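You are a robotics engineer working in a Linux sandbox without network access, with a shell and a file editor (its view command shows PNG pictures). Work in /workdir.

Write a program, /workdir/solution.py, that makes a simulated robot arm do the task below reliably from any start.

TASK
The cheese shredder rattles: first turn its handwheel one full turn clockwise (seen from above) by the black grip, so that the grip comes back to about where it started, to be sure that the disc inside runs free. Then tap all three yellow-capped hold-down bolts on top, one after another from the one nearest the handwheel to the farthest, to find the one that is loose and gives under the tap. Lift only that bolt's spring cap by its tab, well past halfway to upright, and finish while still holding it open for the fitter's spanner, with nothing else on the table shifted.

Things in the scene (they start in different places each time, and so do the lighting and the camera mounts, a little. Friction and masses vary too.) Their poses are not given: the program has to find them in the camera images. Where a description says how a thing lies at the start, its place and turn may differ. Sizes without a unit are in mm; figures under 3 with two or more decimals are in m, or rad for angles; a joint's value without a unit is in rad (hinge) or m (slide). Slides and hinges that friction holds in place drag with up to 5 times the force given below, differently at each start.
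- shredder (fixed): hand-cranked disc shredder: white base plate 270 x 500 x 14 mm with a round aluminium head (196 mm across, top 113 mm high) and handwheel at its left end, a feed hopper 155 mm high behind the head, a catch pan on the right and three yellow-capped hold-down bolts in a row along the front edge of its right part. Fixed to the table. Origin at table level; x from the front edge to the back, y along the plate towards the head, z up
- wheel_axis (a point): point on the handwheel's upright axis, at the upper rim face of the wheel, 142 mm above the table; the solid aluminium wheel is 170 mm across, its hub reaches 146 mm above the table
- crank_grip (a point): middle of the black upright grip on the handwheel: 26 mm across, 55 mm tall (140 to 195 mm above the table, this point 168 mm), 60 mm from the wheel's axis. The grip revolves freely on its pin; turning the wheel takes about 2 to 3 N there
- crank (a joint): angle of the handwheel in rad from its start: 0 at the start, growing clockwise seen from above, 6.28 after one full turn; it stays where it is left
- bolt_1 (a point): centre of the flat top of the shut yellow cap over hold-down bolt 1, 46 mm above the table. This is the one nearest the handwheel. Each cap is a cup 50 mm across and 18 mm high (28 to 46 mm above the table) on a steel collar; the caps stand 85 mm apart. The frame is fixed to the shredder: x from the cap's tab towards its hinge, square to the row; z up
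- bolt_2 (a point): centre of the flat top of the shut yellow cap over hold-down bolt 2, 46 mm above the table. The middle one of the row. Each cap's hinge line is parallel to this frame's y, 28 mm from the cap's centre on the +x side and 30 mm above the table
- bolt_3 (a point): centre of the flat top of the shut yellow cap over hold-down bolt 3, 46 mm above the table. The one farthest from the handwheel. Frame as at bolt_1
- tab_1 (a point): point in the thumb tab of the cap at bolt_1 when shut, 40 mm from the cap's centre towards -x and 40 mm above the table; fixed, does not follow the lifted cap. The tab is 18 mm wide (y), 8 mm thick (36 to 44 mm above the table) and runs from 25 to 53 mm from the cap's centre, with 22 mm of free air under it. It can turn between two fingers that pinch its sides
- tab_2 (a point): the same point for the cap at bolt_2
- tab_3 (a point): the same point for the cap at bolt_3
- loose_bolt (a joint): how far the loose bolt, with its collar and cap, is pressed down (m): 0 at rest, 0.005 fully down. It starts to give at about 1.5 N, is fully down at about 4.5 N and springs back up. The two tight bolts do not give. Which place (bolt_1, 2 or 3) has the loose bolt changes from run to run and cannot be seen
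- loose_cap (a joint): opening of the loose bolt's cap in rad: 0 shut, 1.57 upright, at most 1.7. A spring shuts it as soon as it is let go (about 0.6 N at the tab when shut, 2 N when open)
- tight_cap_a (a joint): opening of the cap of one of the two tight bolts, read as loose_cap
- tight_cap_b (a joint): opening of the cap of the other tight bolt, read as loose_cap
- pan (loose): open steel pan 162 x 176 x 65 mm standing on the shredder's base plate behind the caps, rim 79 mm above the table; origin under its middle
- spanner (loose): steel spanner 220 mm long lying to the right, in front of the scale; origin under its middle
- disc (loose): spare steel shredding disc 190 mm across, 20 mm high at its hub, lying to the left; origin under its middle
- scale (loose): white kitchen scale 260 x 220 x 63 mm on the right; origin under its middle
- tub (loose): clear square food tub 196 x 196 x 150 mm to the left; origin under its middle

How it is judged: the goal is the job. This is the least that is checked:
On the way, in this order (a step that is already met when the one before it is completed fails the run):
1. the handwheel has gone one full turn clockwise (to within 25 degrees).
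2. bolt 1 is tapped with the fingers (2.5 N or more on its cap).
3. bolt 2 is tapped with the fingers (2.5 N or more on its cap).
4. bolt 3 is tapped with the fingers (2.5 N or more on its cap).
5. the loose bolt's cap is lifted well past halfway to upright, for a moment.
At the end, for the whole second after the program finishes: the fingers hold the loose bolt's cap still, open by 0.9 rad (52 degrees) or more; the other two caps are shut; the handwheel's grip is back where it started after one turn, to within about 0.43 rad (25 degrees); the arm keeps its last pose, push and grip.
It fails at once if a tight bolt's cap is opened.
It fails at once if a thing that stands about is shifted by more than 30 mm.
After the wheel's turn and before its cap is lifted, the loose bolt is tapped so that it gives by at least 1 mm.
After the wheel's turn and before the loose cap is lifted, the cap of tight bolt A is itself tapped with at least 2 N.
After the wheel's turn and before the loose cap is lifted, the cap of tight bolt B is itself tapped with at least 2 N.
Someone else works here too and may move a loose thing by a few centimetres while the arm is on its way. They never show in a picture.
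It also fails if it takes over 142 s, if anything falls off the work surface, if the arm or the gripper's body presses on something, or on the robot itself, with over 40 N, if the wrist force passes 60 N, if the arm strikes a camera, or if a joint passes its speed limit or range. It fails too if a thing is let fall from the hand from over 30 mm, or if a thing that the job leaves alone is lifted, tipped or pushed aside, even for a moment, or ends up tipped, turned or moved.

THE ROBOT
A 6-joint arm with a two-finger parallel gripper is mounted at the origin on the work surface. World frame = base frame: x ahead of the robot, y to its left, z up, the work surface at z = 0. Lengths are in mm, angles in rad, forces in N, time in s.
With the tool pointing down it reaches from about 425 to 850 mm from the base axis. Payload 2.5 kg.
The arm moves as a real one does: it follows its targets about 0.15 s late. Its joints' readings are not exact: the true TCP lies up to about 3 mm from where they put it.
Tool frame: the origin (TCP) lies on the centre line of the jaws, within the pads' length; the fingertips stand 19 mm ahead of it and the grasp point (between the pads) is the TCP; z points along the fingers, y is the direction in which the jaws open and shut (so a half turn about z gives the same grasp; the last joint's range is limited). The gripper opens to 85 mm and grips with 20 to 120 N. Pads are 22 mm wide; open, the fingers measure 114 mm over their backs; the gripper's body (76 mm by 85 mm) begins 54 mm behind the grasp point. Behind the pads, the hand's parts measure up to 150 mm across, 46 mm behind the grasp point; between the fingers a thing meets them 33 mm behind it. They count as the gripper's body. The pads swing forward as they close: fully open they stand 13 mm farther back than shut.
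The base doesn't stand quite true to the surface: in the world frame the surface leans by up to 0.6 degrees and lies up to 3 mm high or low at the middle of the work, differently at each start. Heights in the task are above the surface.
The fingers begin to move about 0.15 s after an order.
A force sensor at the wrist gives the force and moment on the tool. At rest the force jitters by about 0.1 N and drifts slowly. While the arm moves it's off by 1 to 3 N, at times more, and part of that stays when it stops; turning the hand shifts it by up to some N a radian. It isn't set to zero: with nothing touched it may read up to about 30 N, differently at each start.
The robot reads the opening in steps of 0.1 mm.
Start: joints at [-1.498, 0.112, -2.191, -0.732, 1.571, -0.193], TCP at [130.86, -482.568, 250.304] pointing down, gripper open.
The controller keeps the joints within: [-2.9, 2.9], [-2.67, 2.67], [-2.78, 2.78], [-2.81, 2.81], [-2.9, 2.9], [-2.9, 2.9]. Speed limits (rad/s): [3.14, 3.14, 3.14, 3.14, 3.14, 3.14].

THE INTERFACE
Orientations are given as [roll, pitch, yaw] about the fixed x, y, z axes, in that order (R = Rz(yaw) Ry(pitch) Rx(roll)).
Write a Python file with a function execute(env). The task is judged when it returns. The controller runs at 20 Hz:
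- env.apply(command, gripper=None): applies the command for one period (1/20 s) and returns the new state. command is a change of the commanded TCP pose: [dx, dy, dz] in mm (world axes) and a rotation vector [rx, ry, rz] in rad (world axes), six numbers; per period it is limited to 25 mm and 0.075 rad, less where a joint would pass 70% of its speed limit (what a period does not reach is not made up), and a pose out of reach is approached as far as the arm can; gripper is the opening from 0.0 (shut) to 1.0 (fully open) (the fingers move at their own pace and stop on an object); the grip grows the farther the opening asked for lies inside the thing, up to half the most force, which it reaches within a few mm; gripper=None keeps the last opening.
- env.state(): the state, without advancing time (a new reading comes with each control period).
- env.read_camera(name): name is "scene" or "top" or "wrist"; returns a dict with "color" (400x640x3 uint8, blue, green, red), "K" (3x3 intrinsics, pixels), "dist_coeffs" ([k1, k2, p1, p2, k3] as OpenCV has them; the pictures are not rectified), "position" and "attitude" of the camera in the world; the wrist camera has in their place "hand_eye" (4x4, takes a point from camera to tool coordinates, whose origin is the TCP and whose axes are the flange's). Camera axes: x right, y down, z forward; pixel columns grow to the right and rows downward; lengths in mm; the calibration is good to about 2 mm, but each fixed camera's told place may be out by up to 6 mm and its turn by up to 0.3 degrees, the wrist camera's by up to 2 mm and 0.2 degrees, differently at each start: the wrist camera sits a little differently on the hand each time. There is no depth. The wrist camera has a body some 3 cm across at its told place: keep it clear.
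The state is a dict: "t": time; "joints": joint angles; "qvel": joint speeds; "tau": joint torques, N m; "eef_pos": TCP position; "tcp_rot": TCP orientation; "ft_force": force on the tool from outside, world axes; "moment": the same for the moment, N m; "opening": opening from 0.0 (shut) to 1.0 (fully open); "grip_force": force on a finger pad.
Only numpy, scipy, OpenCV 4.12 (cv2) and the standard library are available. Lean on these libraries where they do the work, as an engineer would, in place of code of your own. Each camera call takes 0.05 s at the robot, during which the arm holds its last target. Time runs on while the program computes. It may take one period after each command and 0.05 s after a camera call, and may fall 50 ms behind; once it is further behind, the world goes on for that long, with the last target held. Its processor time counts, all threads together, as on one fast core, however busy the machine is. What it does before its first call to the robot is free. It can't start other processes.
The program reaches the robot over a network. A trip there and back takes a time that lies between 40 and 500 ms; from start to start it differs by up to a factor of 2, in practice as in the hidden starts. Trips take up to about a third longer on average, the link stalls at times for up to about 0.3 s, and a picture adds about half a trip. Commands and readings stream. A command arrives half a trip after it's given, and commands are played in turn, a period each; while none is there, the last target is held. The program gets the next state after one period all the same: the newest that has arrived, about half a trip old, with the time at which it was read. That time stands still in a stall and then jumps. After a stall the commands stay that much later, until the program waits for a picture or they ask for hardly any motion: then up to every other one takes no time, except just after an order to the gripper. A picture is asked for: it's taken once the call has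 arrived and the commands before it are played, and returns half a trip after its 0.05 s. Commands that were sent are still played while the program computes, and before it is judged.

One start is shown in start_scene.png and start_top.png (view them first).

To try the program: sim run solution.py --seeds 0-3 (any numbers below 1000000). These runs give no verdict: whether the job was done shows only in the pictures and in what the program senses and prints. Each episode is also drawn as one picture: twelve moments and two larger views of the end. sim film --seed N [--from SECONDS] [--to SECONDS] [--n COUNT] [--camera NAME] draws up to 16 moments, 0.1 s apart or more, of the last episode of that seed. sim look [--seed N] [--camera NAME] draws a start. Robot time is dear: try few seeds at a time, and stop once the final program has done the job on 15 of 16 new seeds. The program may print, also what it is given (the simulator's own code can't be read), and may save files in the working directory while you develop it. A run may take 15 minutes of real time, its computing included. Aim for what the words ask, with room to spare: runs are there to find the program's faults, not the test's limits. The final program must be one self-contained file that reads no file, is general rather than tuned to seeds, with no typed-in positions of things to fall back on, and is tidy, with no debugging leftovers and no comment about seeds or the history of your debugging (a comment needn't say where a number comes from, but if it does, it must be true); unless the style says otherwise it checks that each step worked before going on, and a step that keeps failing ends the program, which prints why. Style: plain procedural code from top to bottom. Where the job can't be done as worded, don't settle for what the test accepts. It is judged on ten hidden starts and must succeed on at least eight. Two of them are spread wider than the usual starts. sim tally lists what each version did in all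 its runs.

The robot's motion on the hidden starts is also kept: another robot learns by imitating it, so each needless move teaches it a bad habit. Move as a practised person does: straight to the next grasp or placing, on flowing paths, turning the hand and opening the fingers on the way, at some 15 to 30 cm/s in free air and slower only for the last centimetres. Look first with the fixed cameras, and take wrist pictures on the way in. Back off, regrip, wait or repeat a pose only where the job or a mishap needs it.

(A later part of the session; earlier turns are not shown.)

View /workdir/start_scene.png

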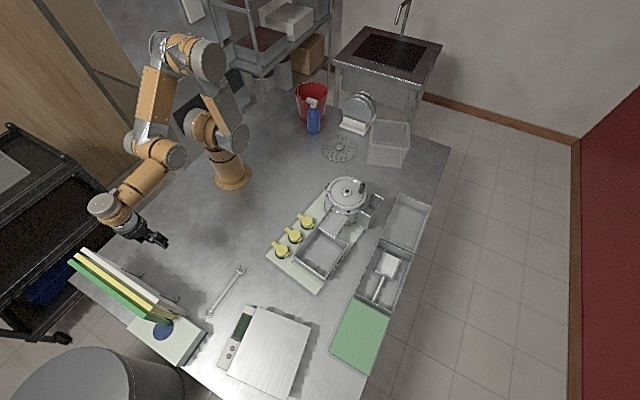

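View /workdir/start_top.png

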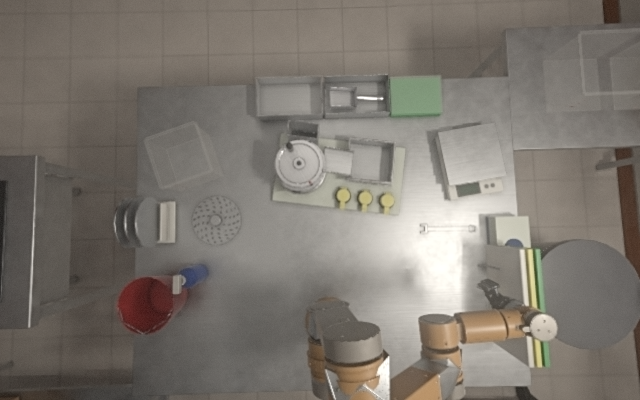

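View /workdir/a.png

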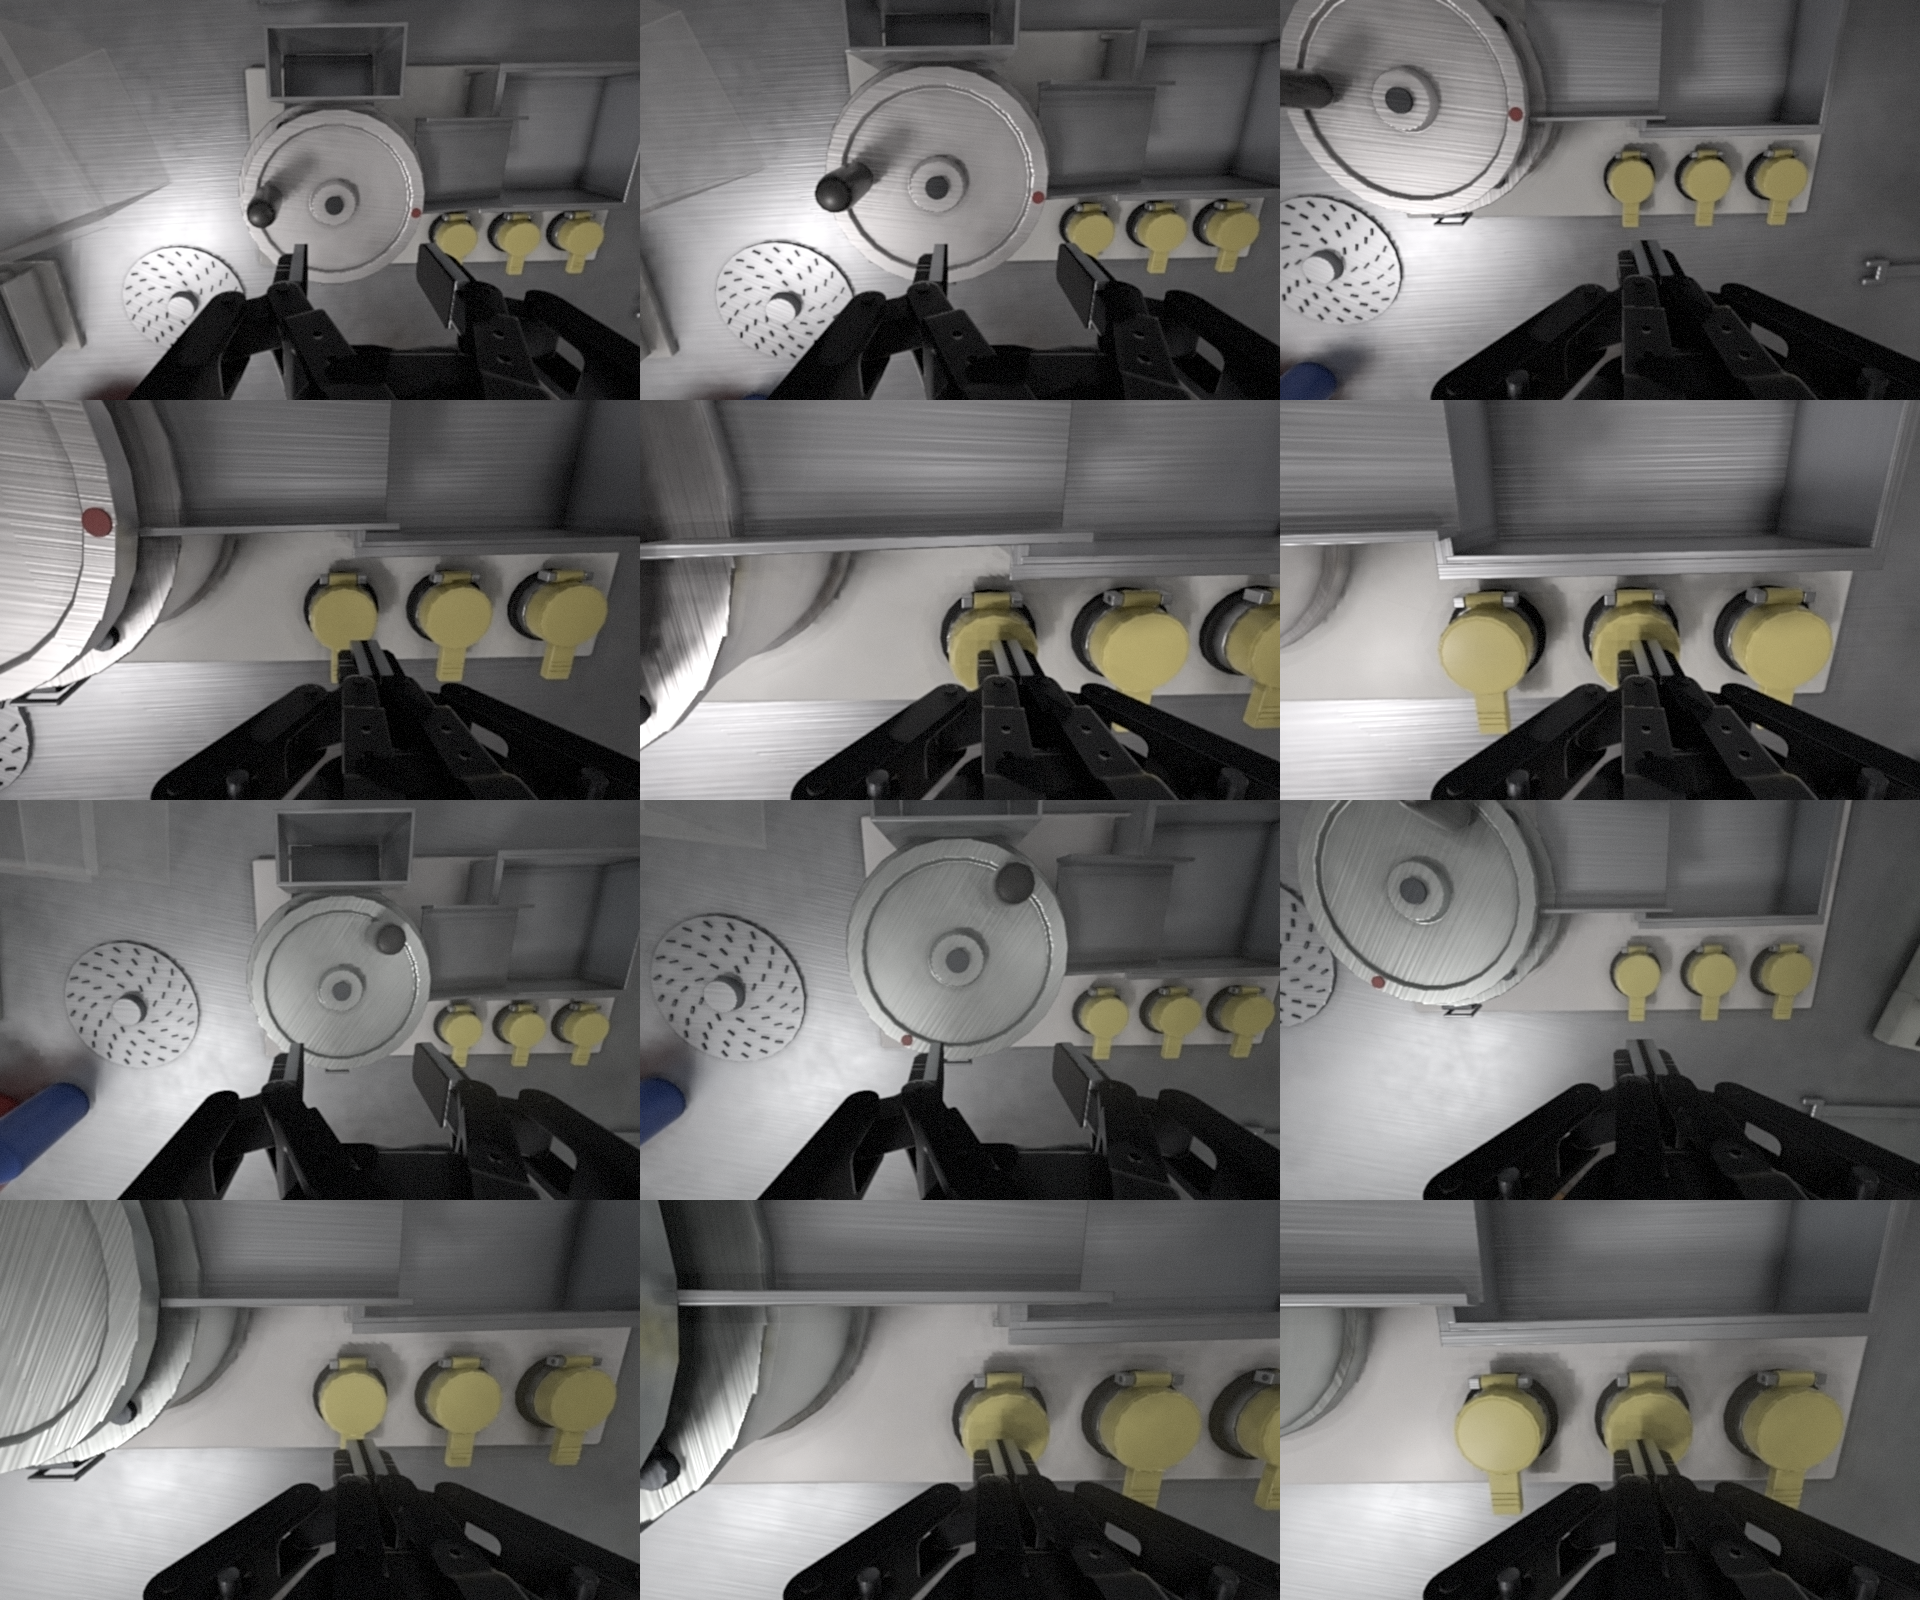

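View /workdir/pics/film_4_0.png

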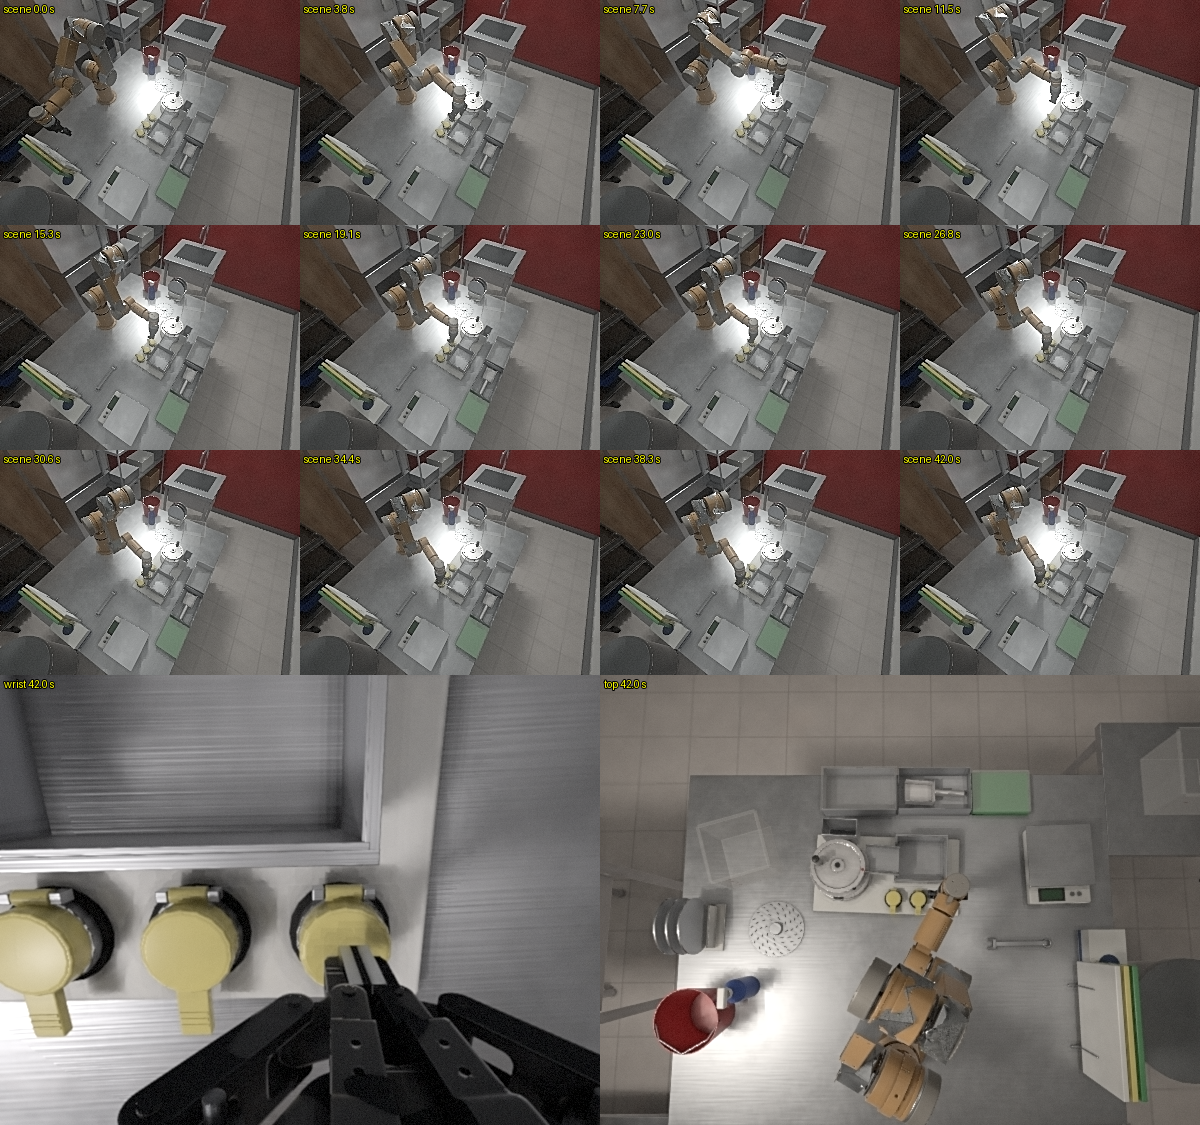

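```bash
cd /workdir; cat > vis1.py <<'E'
import numpy as np, cv2, pickle, glob, time
from scipy.spatial.transform import Rotation as Rot
from scipy.optimize import least_squares
np.set_printoptions(precision=2,suppress=True,linewidth=200)
def view(c,s):
    if 'hand_eye' in c:
        R=Rot.from_euler('xyz',s['tcp_rot']).as_matrix()
        return dict(c,R=R@c['hand_eye'][:3,:3],p=s['eef_pos']+R@c['hand_eye'][:3,3])
    return dict(c,R=Rot.from_euler('xyz',c['attitude']).as_matrix(),p=c['position'])
def rays(c,uv):
    n=cv2.undistortPoints(np.float64(uv).reshape(-1,1,2),c['K'],c['dist_coeffs']).reshape(-1,2)
    d=np.c_[n,np.ones(len(n))]@c['R'].T
    return d/-d[:,2:]
def back(c,uv,z): return c['p']+rays(c,uv)*(c['p'][2]-z)
def proj(c,P):
    q=(np.reshape(P,(-1,3))-c['p'])@c['R']; n=q[:,:2]/q[:,2:]
    n=n*(1+c['dist_coeffs'][0]*(n**2).sum(1,keepdims=True))
    return n*c['K'][[0,1],[0,1]]+c['K'][:2,2]
def rect(c,cen,z,half,res,yaw=0):
    g=np.arange(-half,half+res/2,res); X,Y=np.meshgrid(-g,-g,indexing='ij')
    cs,sn=np.cos(yaw),np.sin(yaw)
    uv=proj(c,np.stack([cen[0]+cs*X-sn*Y,cen[1]+sn*X+cs*Y,X*0+z],-1)).reshape(len(g),len(g),2).astype(np.float32)
    return cv2.remap(c['color'],uv,None,cv2.INTER_CUBIC)
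def yellow(im):
    im=im.astype(np.float32); return (np.minimum(im[...,1],im[...,2])-im[...,0])/(im.max(2)+10)
def fitcaps(c,x0):
    y=cv2.GaussianBlur(yellow(c['color']),(0,0),0.7)
    m=(cv2.resize(y,None,fx=2,fy=2)>0.2).astype(np.uint8)
    cs=cv2.findContours(m,cv2.RETR_EXTERNAL,cv2.CHAIN_APPROX_NONE)[0]
    uv=(np.vstack([k[::3,0] for k in cs if len(k)>100])+.5)/2-.5
    d=rays(c,uv)
    def res(v):
        cs,sn=np.cos(v[3]),np.sin(v[3])
        def at(z):
            q=c['p'][:2]+d[None,:,:2]*(c['p'][2]-v[2]-z)[:,None,None]-v[:2]
            x=q[...,0]*cs+q[...,1]*sn; yy=-q[...,0]*sn+q[...,1]*cs
            return x,yy-85*np.clip(np.round(yy/85),-1,1)
        x,yy=at(np.linspace(-18,0,7)); a=(np.hypot(x,yy)-25).min(0)
        x,yy=at(np.linspace(-10,-2,3)); b=np.maximum(abs(x+36)-17,abs(yy)-9).min(0)
        return np.minimum(a,b)-v[4]
    r=least_squares(res,np.r_[x0,0],loss='cauchy',f_scale=1.5); r=least_squares(res,r.x,loss='cauchy',f_scale=0.4)
    return r.x,uv,res(r.x)
if __name__=='__main__':
  ims=[];rs=[]
  for f in sorted(glob.glob('d/p1*')):
    log,pics=pickle.load(open(f,'rb'))
    x0=np.r_[log[pics[7][3]-1][0][:2],46,log[-1][0][3]]
    fz=np.array([s['ft_force'][2] for _,s in log]); z=np.array([s['eef_pos'][2] for _,s in log])
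    print([round(z[p[3]+np.argmax(fz[p[3]:]-fz[p[3]]>1)]-19,2) for p in pics[6:]])
    for i,p in enumerate(pics[1:]):
        c=view(p[1],p[2]); t=time.time(); x,uv,r=fitcaps(c,x0); print(i,x[:3],np.degrees(x[3]).round(2),x[4].round(2),np.mean(abs(r)<.6).round(2),round(time.time()-t,3))
        if i in(2,4):
            im=cv2.resize(c['color'],None,fx=3,fy=3,interpolation=cv2.INTER_CUBIC)
            for u,e in zip(uv,r): cv2.circle(im,tuple(int(a) for a in (u+.5)*3),1,(0,255,0) if abs(e)<.5 else (0,0,255),-1)
            ims.append(im[450:1050,800:1920])
        if i in(2,3): rs.append(rect(c,x[:2]+Rot.from_euler('z',x[3]).apply([90,257,0])[:2],x[2]+96,110,.4,x[3]))
  cv2.imwrite('a.png',np.vstack([np.hstack(ims[:2]),np.hstack(ims[2:])]))
  cv2.imwrite('b.png',np.vstack([np.hstack(rs[:2]),np.hstack(rs[2:])]))
E
python3 vis1.py
```

View /workdir/a.png

View /workdir/b.png

```text
[np.float64(49.02), np.float64(48.56), np.float64(48.09)]
0 [491.73 -66.97  44.71] -1.34 -2.45 0.39 0.058
1 [491.39 -69.38  45.66] -1.93 -2.27 0.34 0.049
2 [491.43 -69.94  45.45] -1.87 -2.05 0.38 0.046
3 [492.   -68.31  48.61] -2.07 -1.65 0.47 0.033
4 [491.5  -68.62  49.19] -1.86 -1.47 0.47 0.042
5 [491.33 -68.72  48.77] -2.0 -1.75 0.39 0.058
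6 [491.45 -68.75  50.31] -1.89 -1.58 0.36 0.039
7 [491.28 -69.06  50.62] -2.07 -1.78 0.34 0.061
[np.float64(46.28), np.float64(46.24), np.float64(46.13)]
0 [ 479.7  -128.88   44.82] 13.83 -2.16 0.37 0.045
1 [ 478.41 -132.48   43.78] 13.7 -2.18 0.4 0.041
2 [ 478.85 -131.39   45.5 ] 13.83 -2.07 0.42 0.052
3 [ 479.03 -130.76   47.48] 13.08 -1.87 0.55 0.036
4 [ 478.66 -130.96   47.8 ] 13.28 -1.68 0.53 0.04
5 [ 478.77 -130.76   47.8 ] 12.88 -1.76 0.46 0.041
6 [ 478.54 -131.07   48.17] 13.32 -1.75 0.44 0.053
7 [ 478.34 -131.28   48.  ] 13.13 -2.0 0.36 0.052
```

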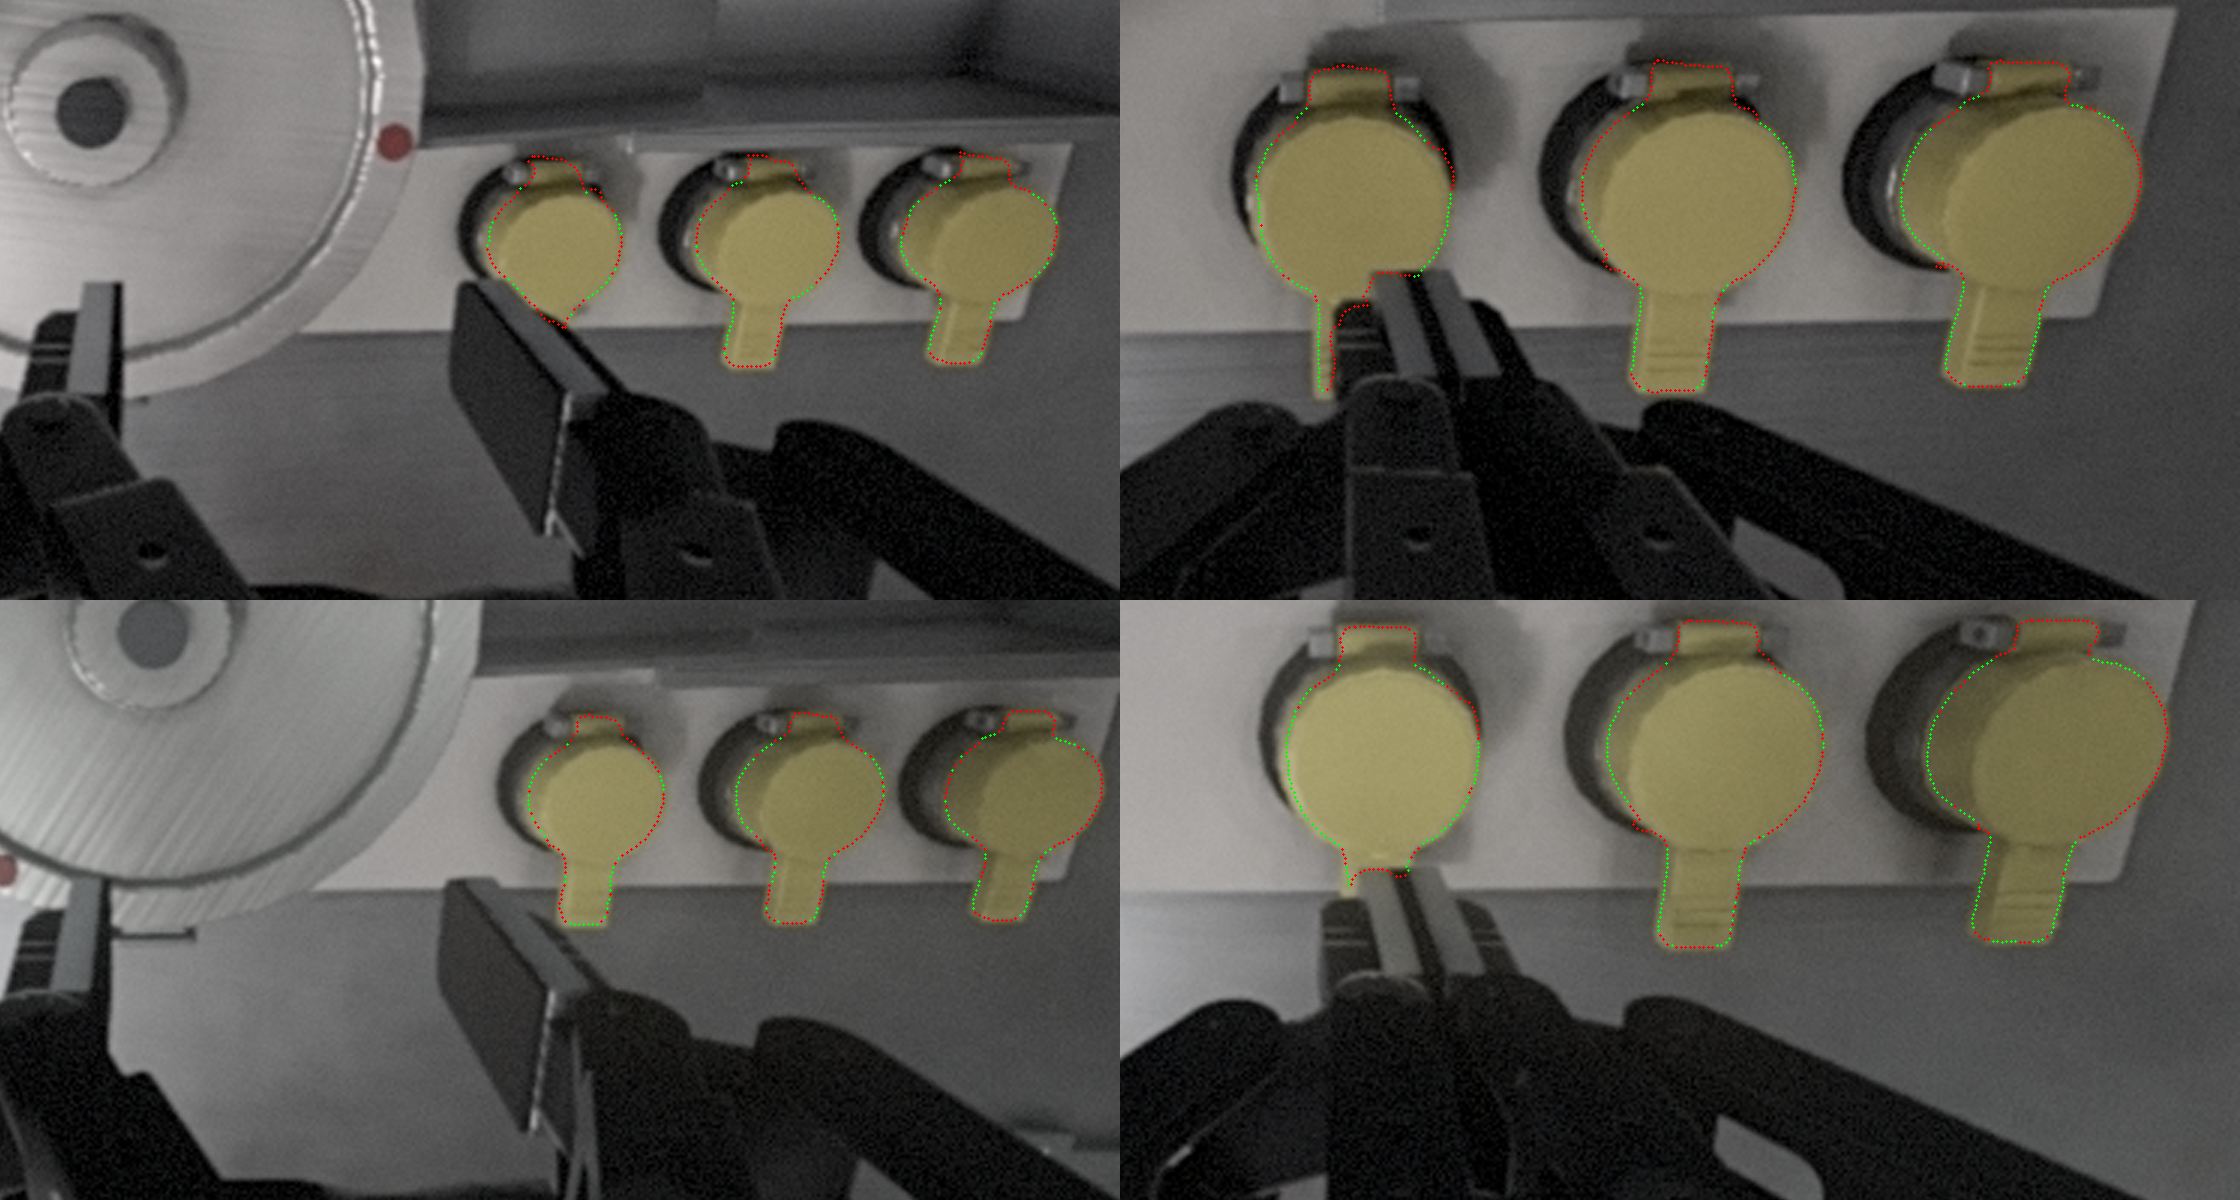

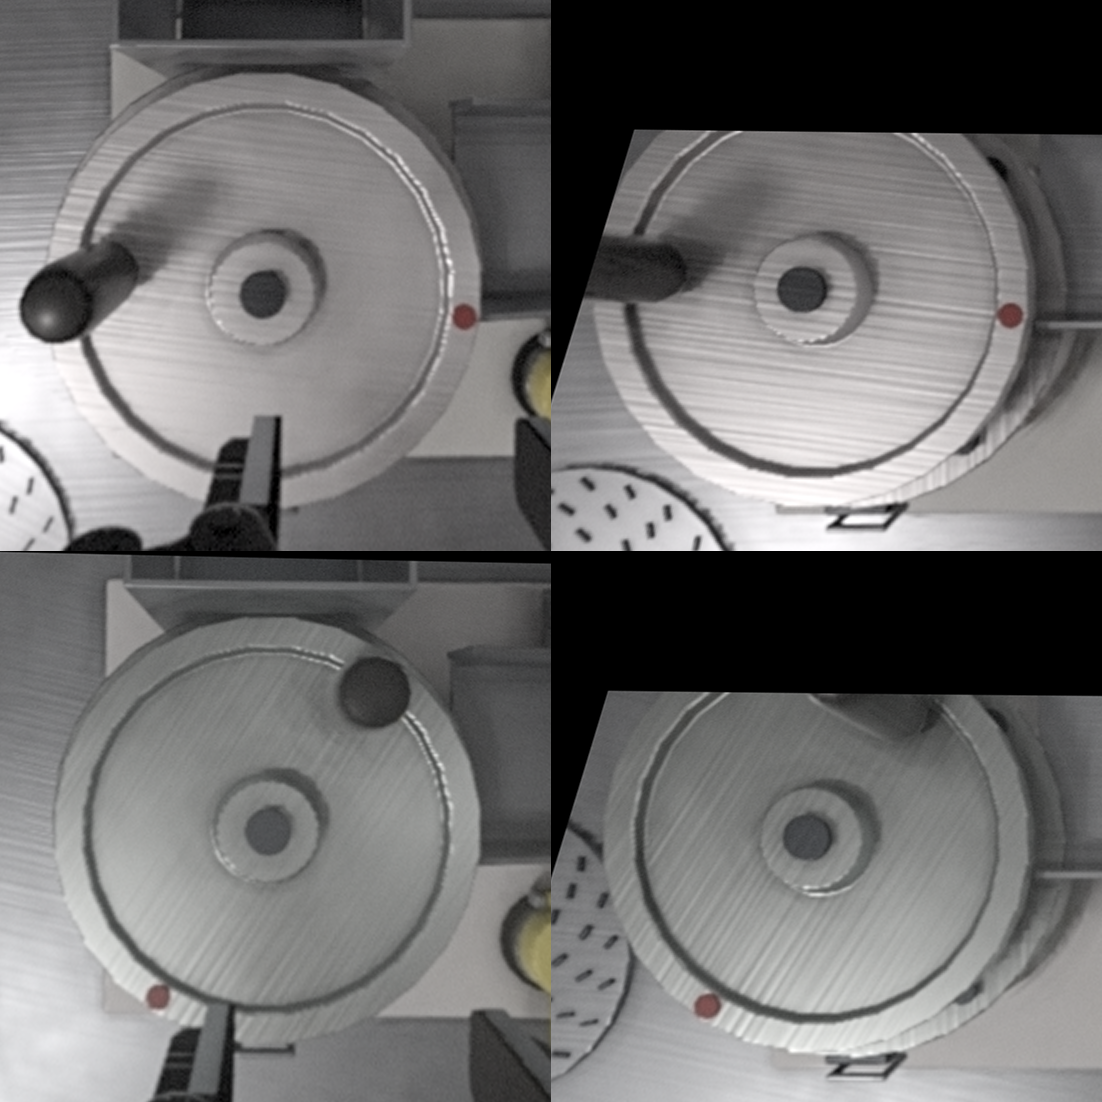

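```bash
cd /workdir; cat > vis2.py <<'E'
from vis1 import *
def outline(c):
    im=c['color'].astype(np.float32)
    y=cv2.resize(cv2.GaussianBlur(np.minimum(im[...,1],im[...,2])-im[...,0],(0,0),.6),None,fx=2,fy=2)
    m=(y>np.maximum(.5*cv2.dilate(y,np.ones((13,13))),12)).astype(np.uint8)
    cs=cv2.findContours(m,cv2.RETR_EXTERNAL,cv2.CHAIN_APPROX_NONE)[0]
    return (np.vstack([k[::3,0] for k in cs if len(k)>150])+.5)/2-.5
def res(v,sh,c,d):
    cs,sn=np.cos(v[3]),np.sin(v[3])
    def at(z):
        q=c['p'][:2]+d[None,:,:2]*(c['p'][2]-v[2]-z)[:,None,None]-v[:2]
        x=q[...,0]*cs+q[...,1]*sn; yy=-q[...,0]*sn+q[...,1]*cs
        return x,yy-85*np.clip(np.round(yy/85),-1,1)
    z=np.linspace(-18,0,10)
    x,yy=at(z); a=(np.hypot(x,yy)-np.interp(z,[-18,-4,0],sh[:3])[:,None]).min(0)
    x,yy=at(np.linspace(-10,-2,3)); b=np.maximum(-x-sh[3],np.maximum(x+15,abs(yy)-sh[4])).min(0)
    x,yy=at(np.linspace(-18,-14,3)); h=np.maximum(x-sh[5],np.maximum(15-x,abs(yy)-sh[6])).min(0)
    return np.minimum(np.minimum(a,b),h)
data=[];x0=[]
for k,f in enumerate(sorted(glob.glob('d/p1*'))):
    log,pics=pickle.load(open(f,'rb'))
    x0+=[[491.5,-68.7,48.6,-.034],[478.7,-131,46.2,.23]][k]
    for p in pics[2:]:
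        c=view(p[1],p[2]); uv=outline(c); data.append((k,c,rays(c,uv),uv))
r=least_squares(lambda v:np.concatenate([res(v[4*k:4*k+4],v[8:],c,d) for k,c,d,_ in data]),np.r_[x0,25,24,23,53,9,32,10],loss='cauchy',f_scale=.4)
print(r.x); sh=r.x[8:]
ims=[]
for i,(k,c,d,uv) in enumerate(data):
    q=least_squares(lambda v:res(v,sh,c,d),r.x[4*k:4*k+4],loss='cauchy',f_scale=.4)
    print(k,q.x[:3],np.degrees(q.x[3]).round(2),np.mean(abs(q.fun)<.6).round(2))
    if i%7 in(1,3):
        im=cv2.resize(c['color'],None,fx=3,fy=3,interpolation=cv2.INTER_CUBIC)
        for u,e in zip(uv,q.fun): cv2.circle(im,tuple(int(a) for a in (u+.5)*3),1,(0,255,0) if abs(e)<.5 else (0,0,255) if e>0 else (255,0,0),-1)
        ims.append(im[450:950,800:1920])
cv2.imwrite('a.png',np.vstack([np.hstack(ims[:2]),np.hstack(ims[2:])]))
E
python3 vis2.py
```

View /workdir/a.png

```text
[ 490.99  -68.09   50.04   -0.03  478.08 -130.78   48.04    0.23   24.37   25.03   23.08   51.87    8.34   32.09    9.71]
0 [490.02 -70.08  45.09] -1.8 0.63
0 [490.29 -70.21  45.48] -1.85 0.68
0 [491.3  -67.84  49.23] -1.73 0.74
0 [490.83 -68.51  49.4 ] -1.71 0.68
0 [490.81 -68.78  49.22] -1.78 0.55
0 [490.96 -68.42  51.28] -1.7 0.62
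0 [490.87 -68.71  51.94] -1.61 0.7
1 [ 478.6  -131.2    45.54] 13.31 0.71
1 [ 478.74 -130.64   46.54] 13.33 0.72
1 [ 478.55 -130.42   48.13] 13.37 0.75
1 [ 478.17 -130.82   47.88] 13.39 0.77
1 [ 478.11 -130.89   47.93] 13.23 0.55
1 [ 477.88 -130.98   48.52] 13.35 0.7
1 [ 477.45 -131.23   48.79] 13.32 0.74
```

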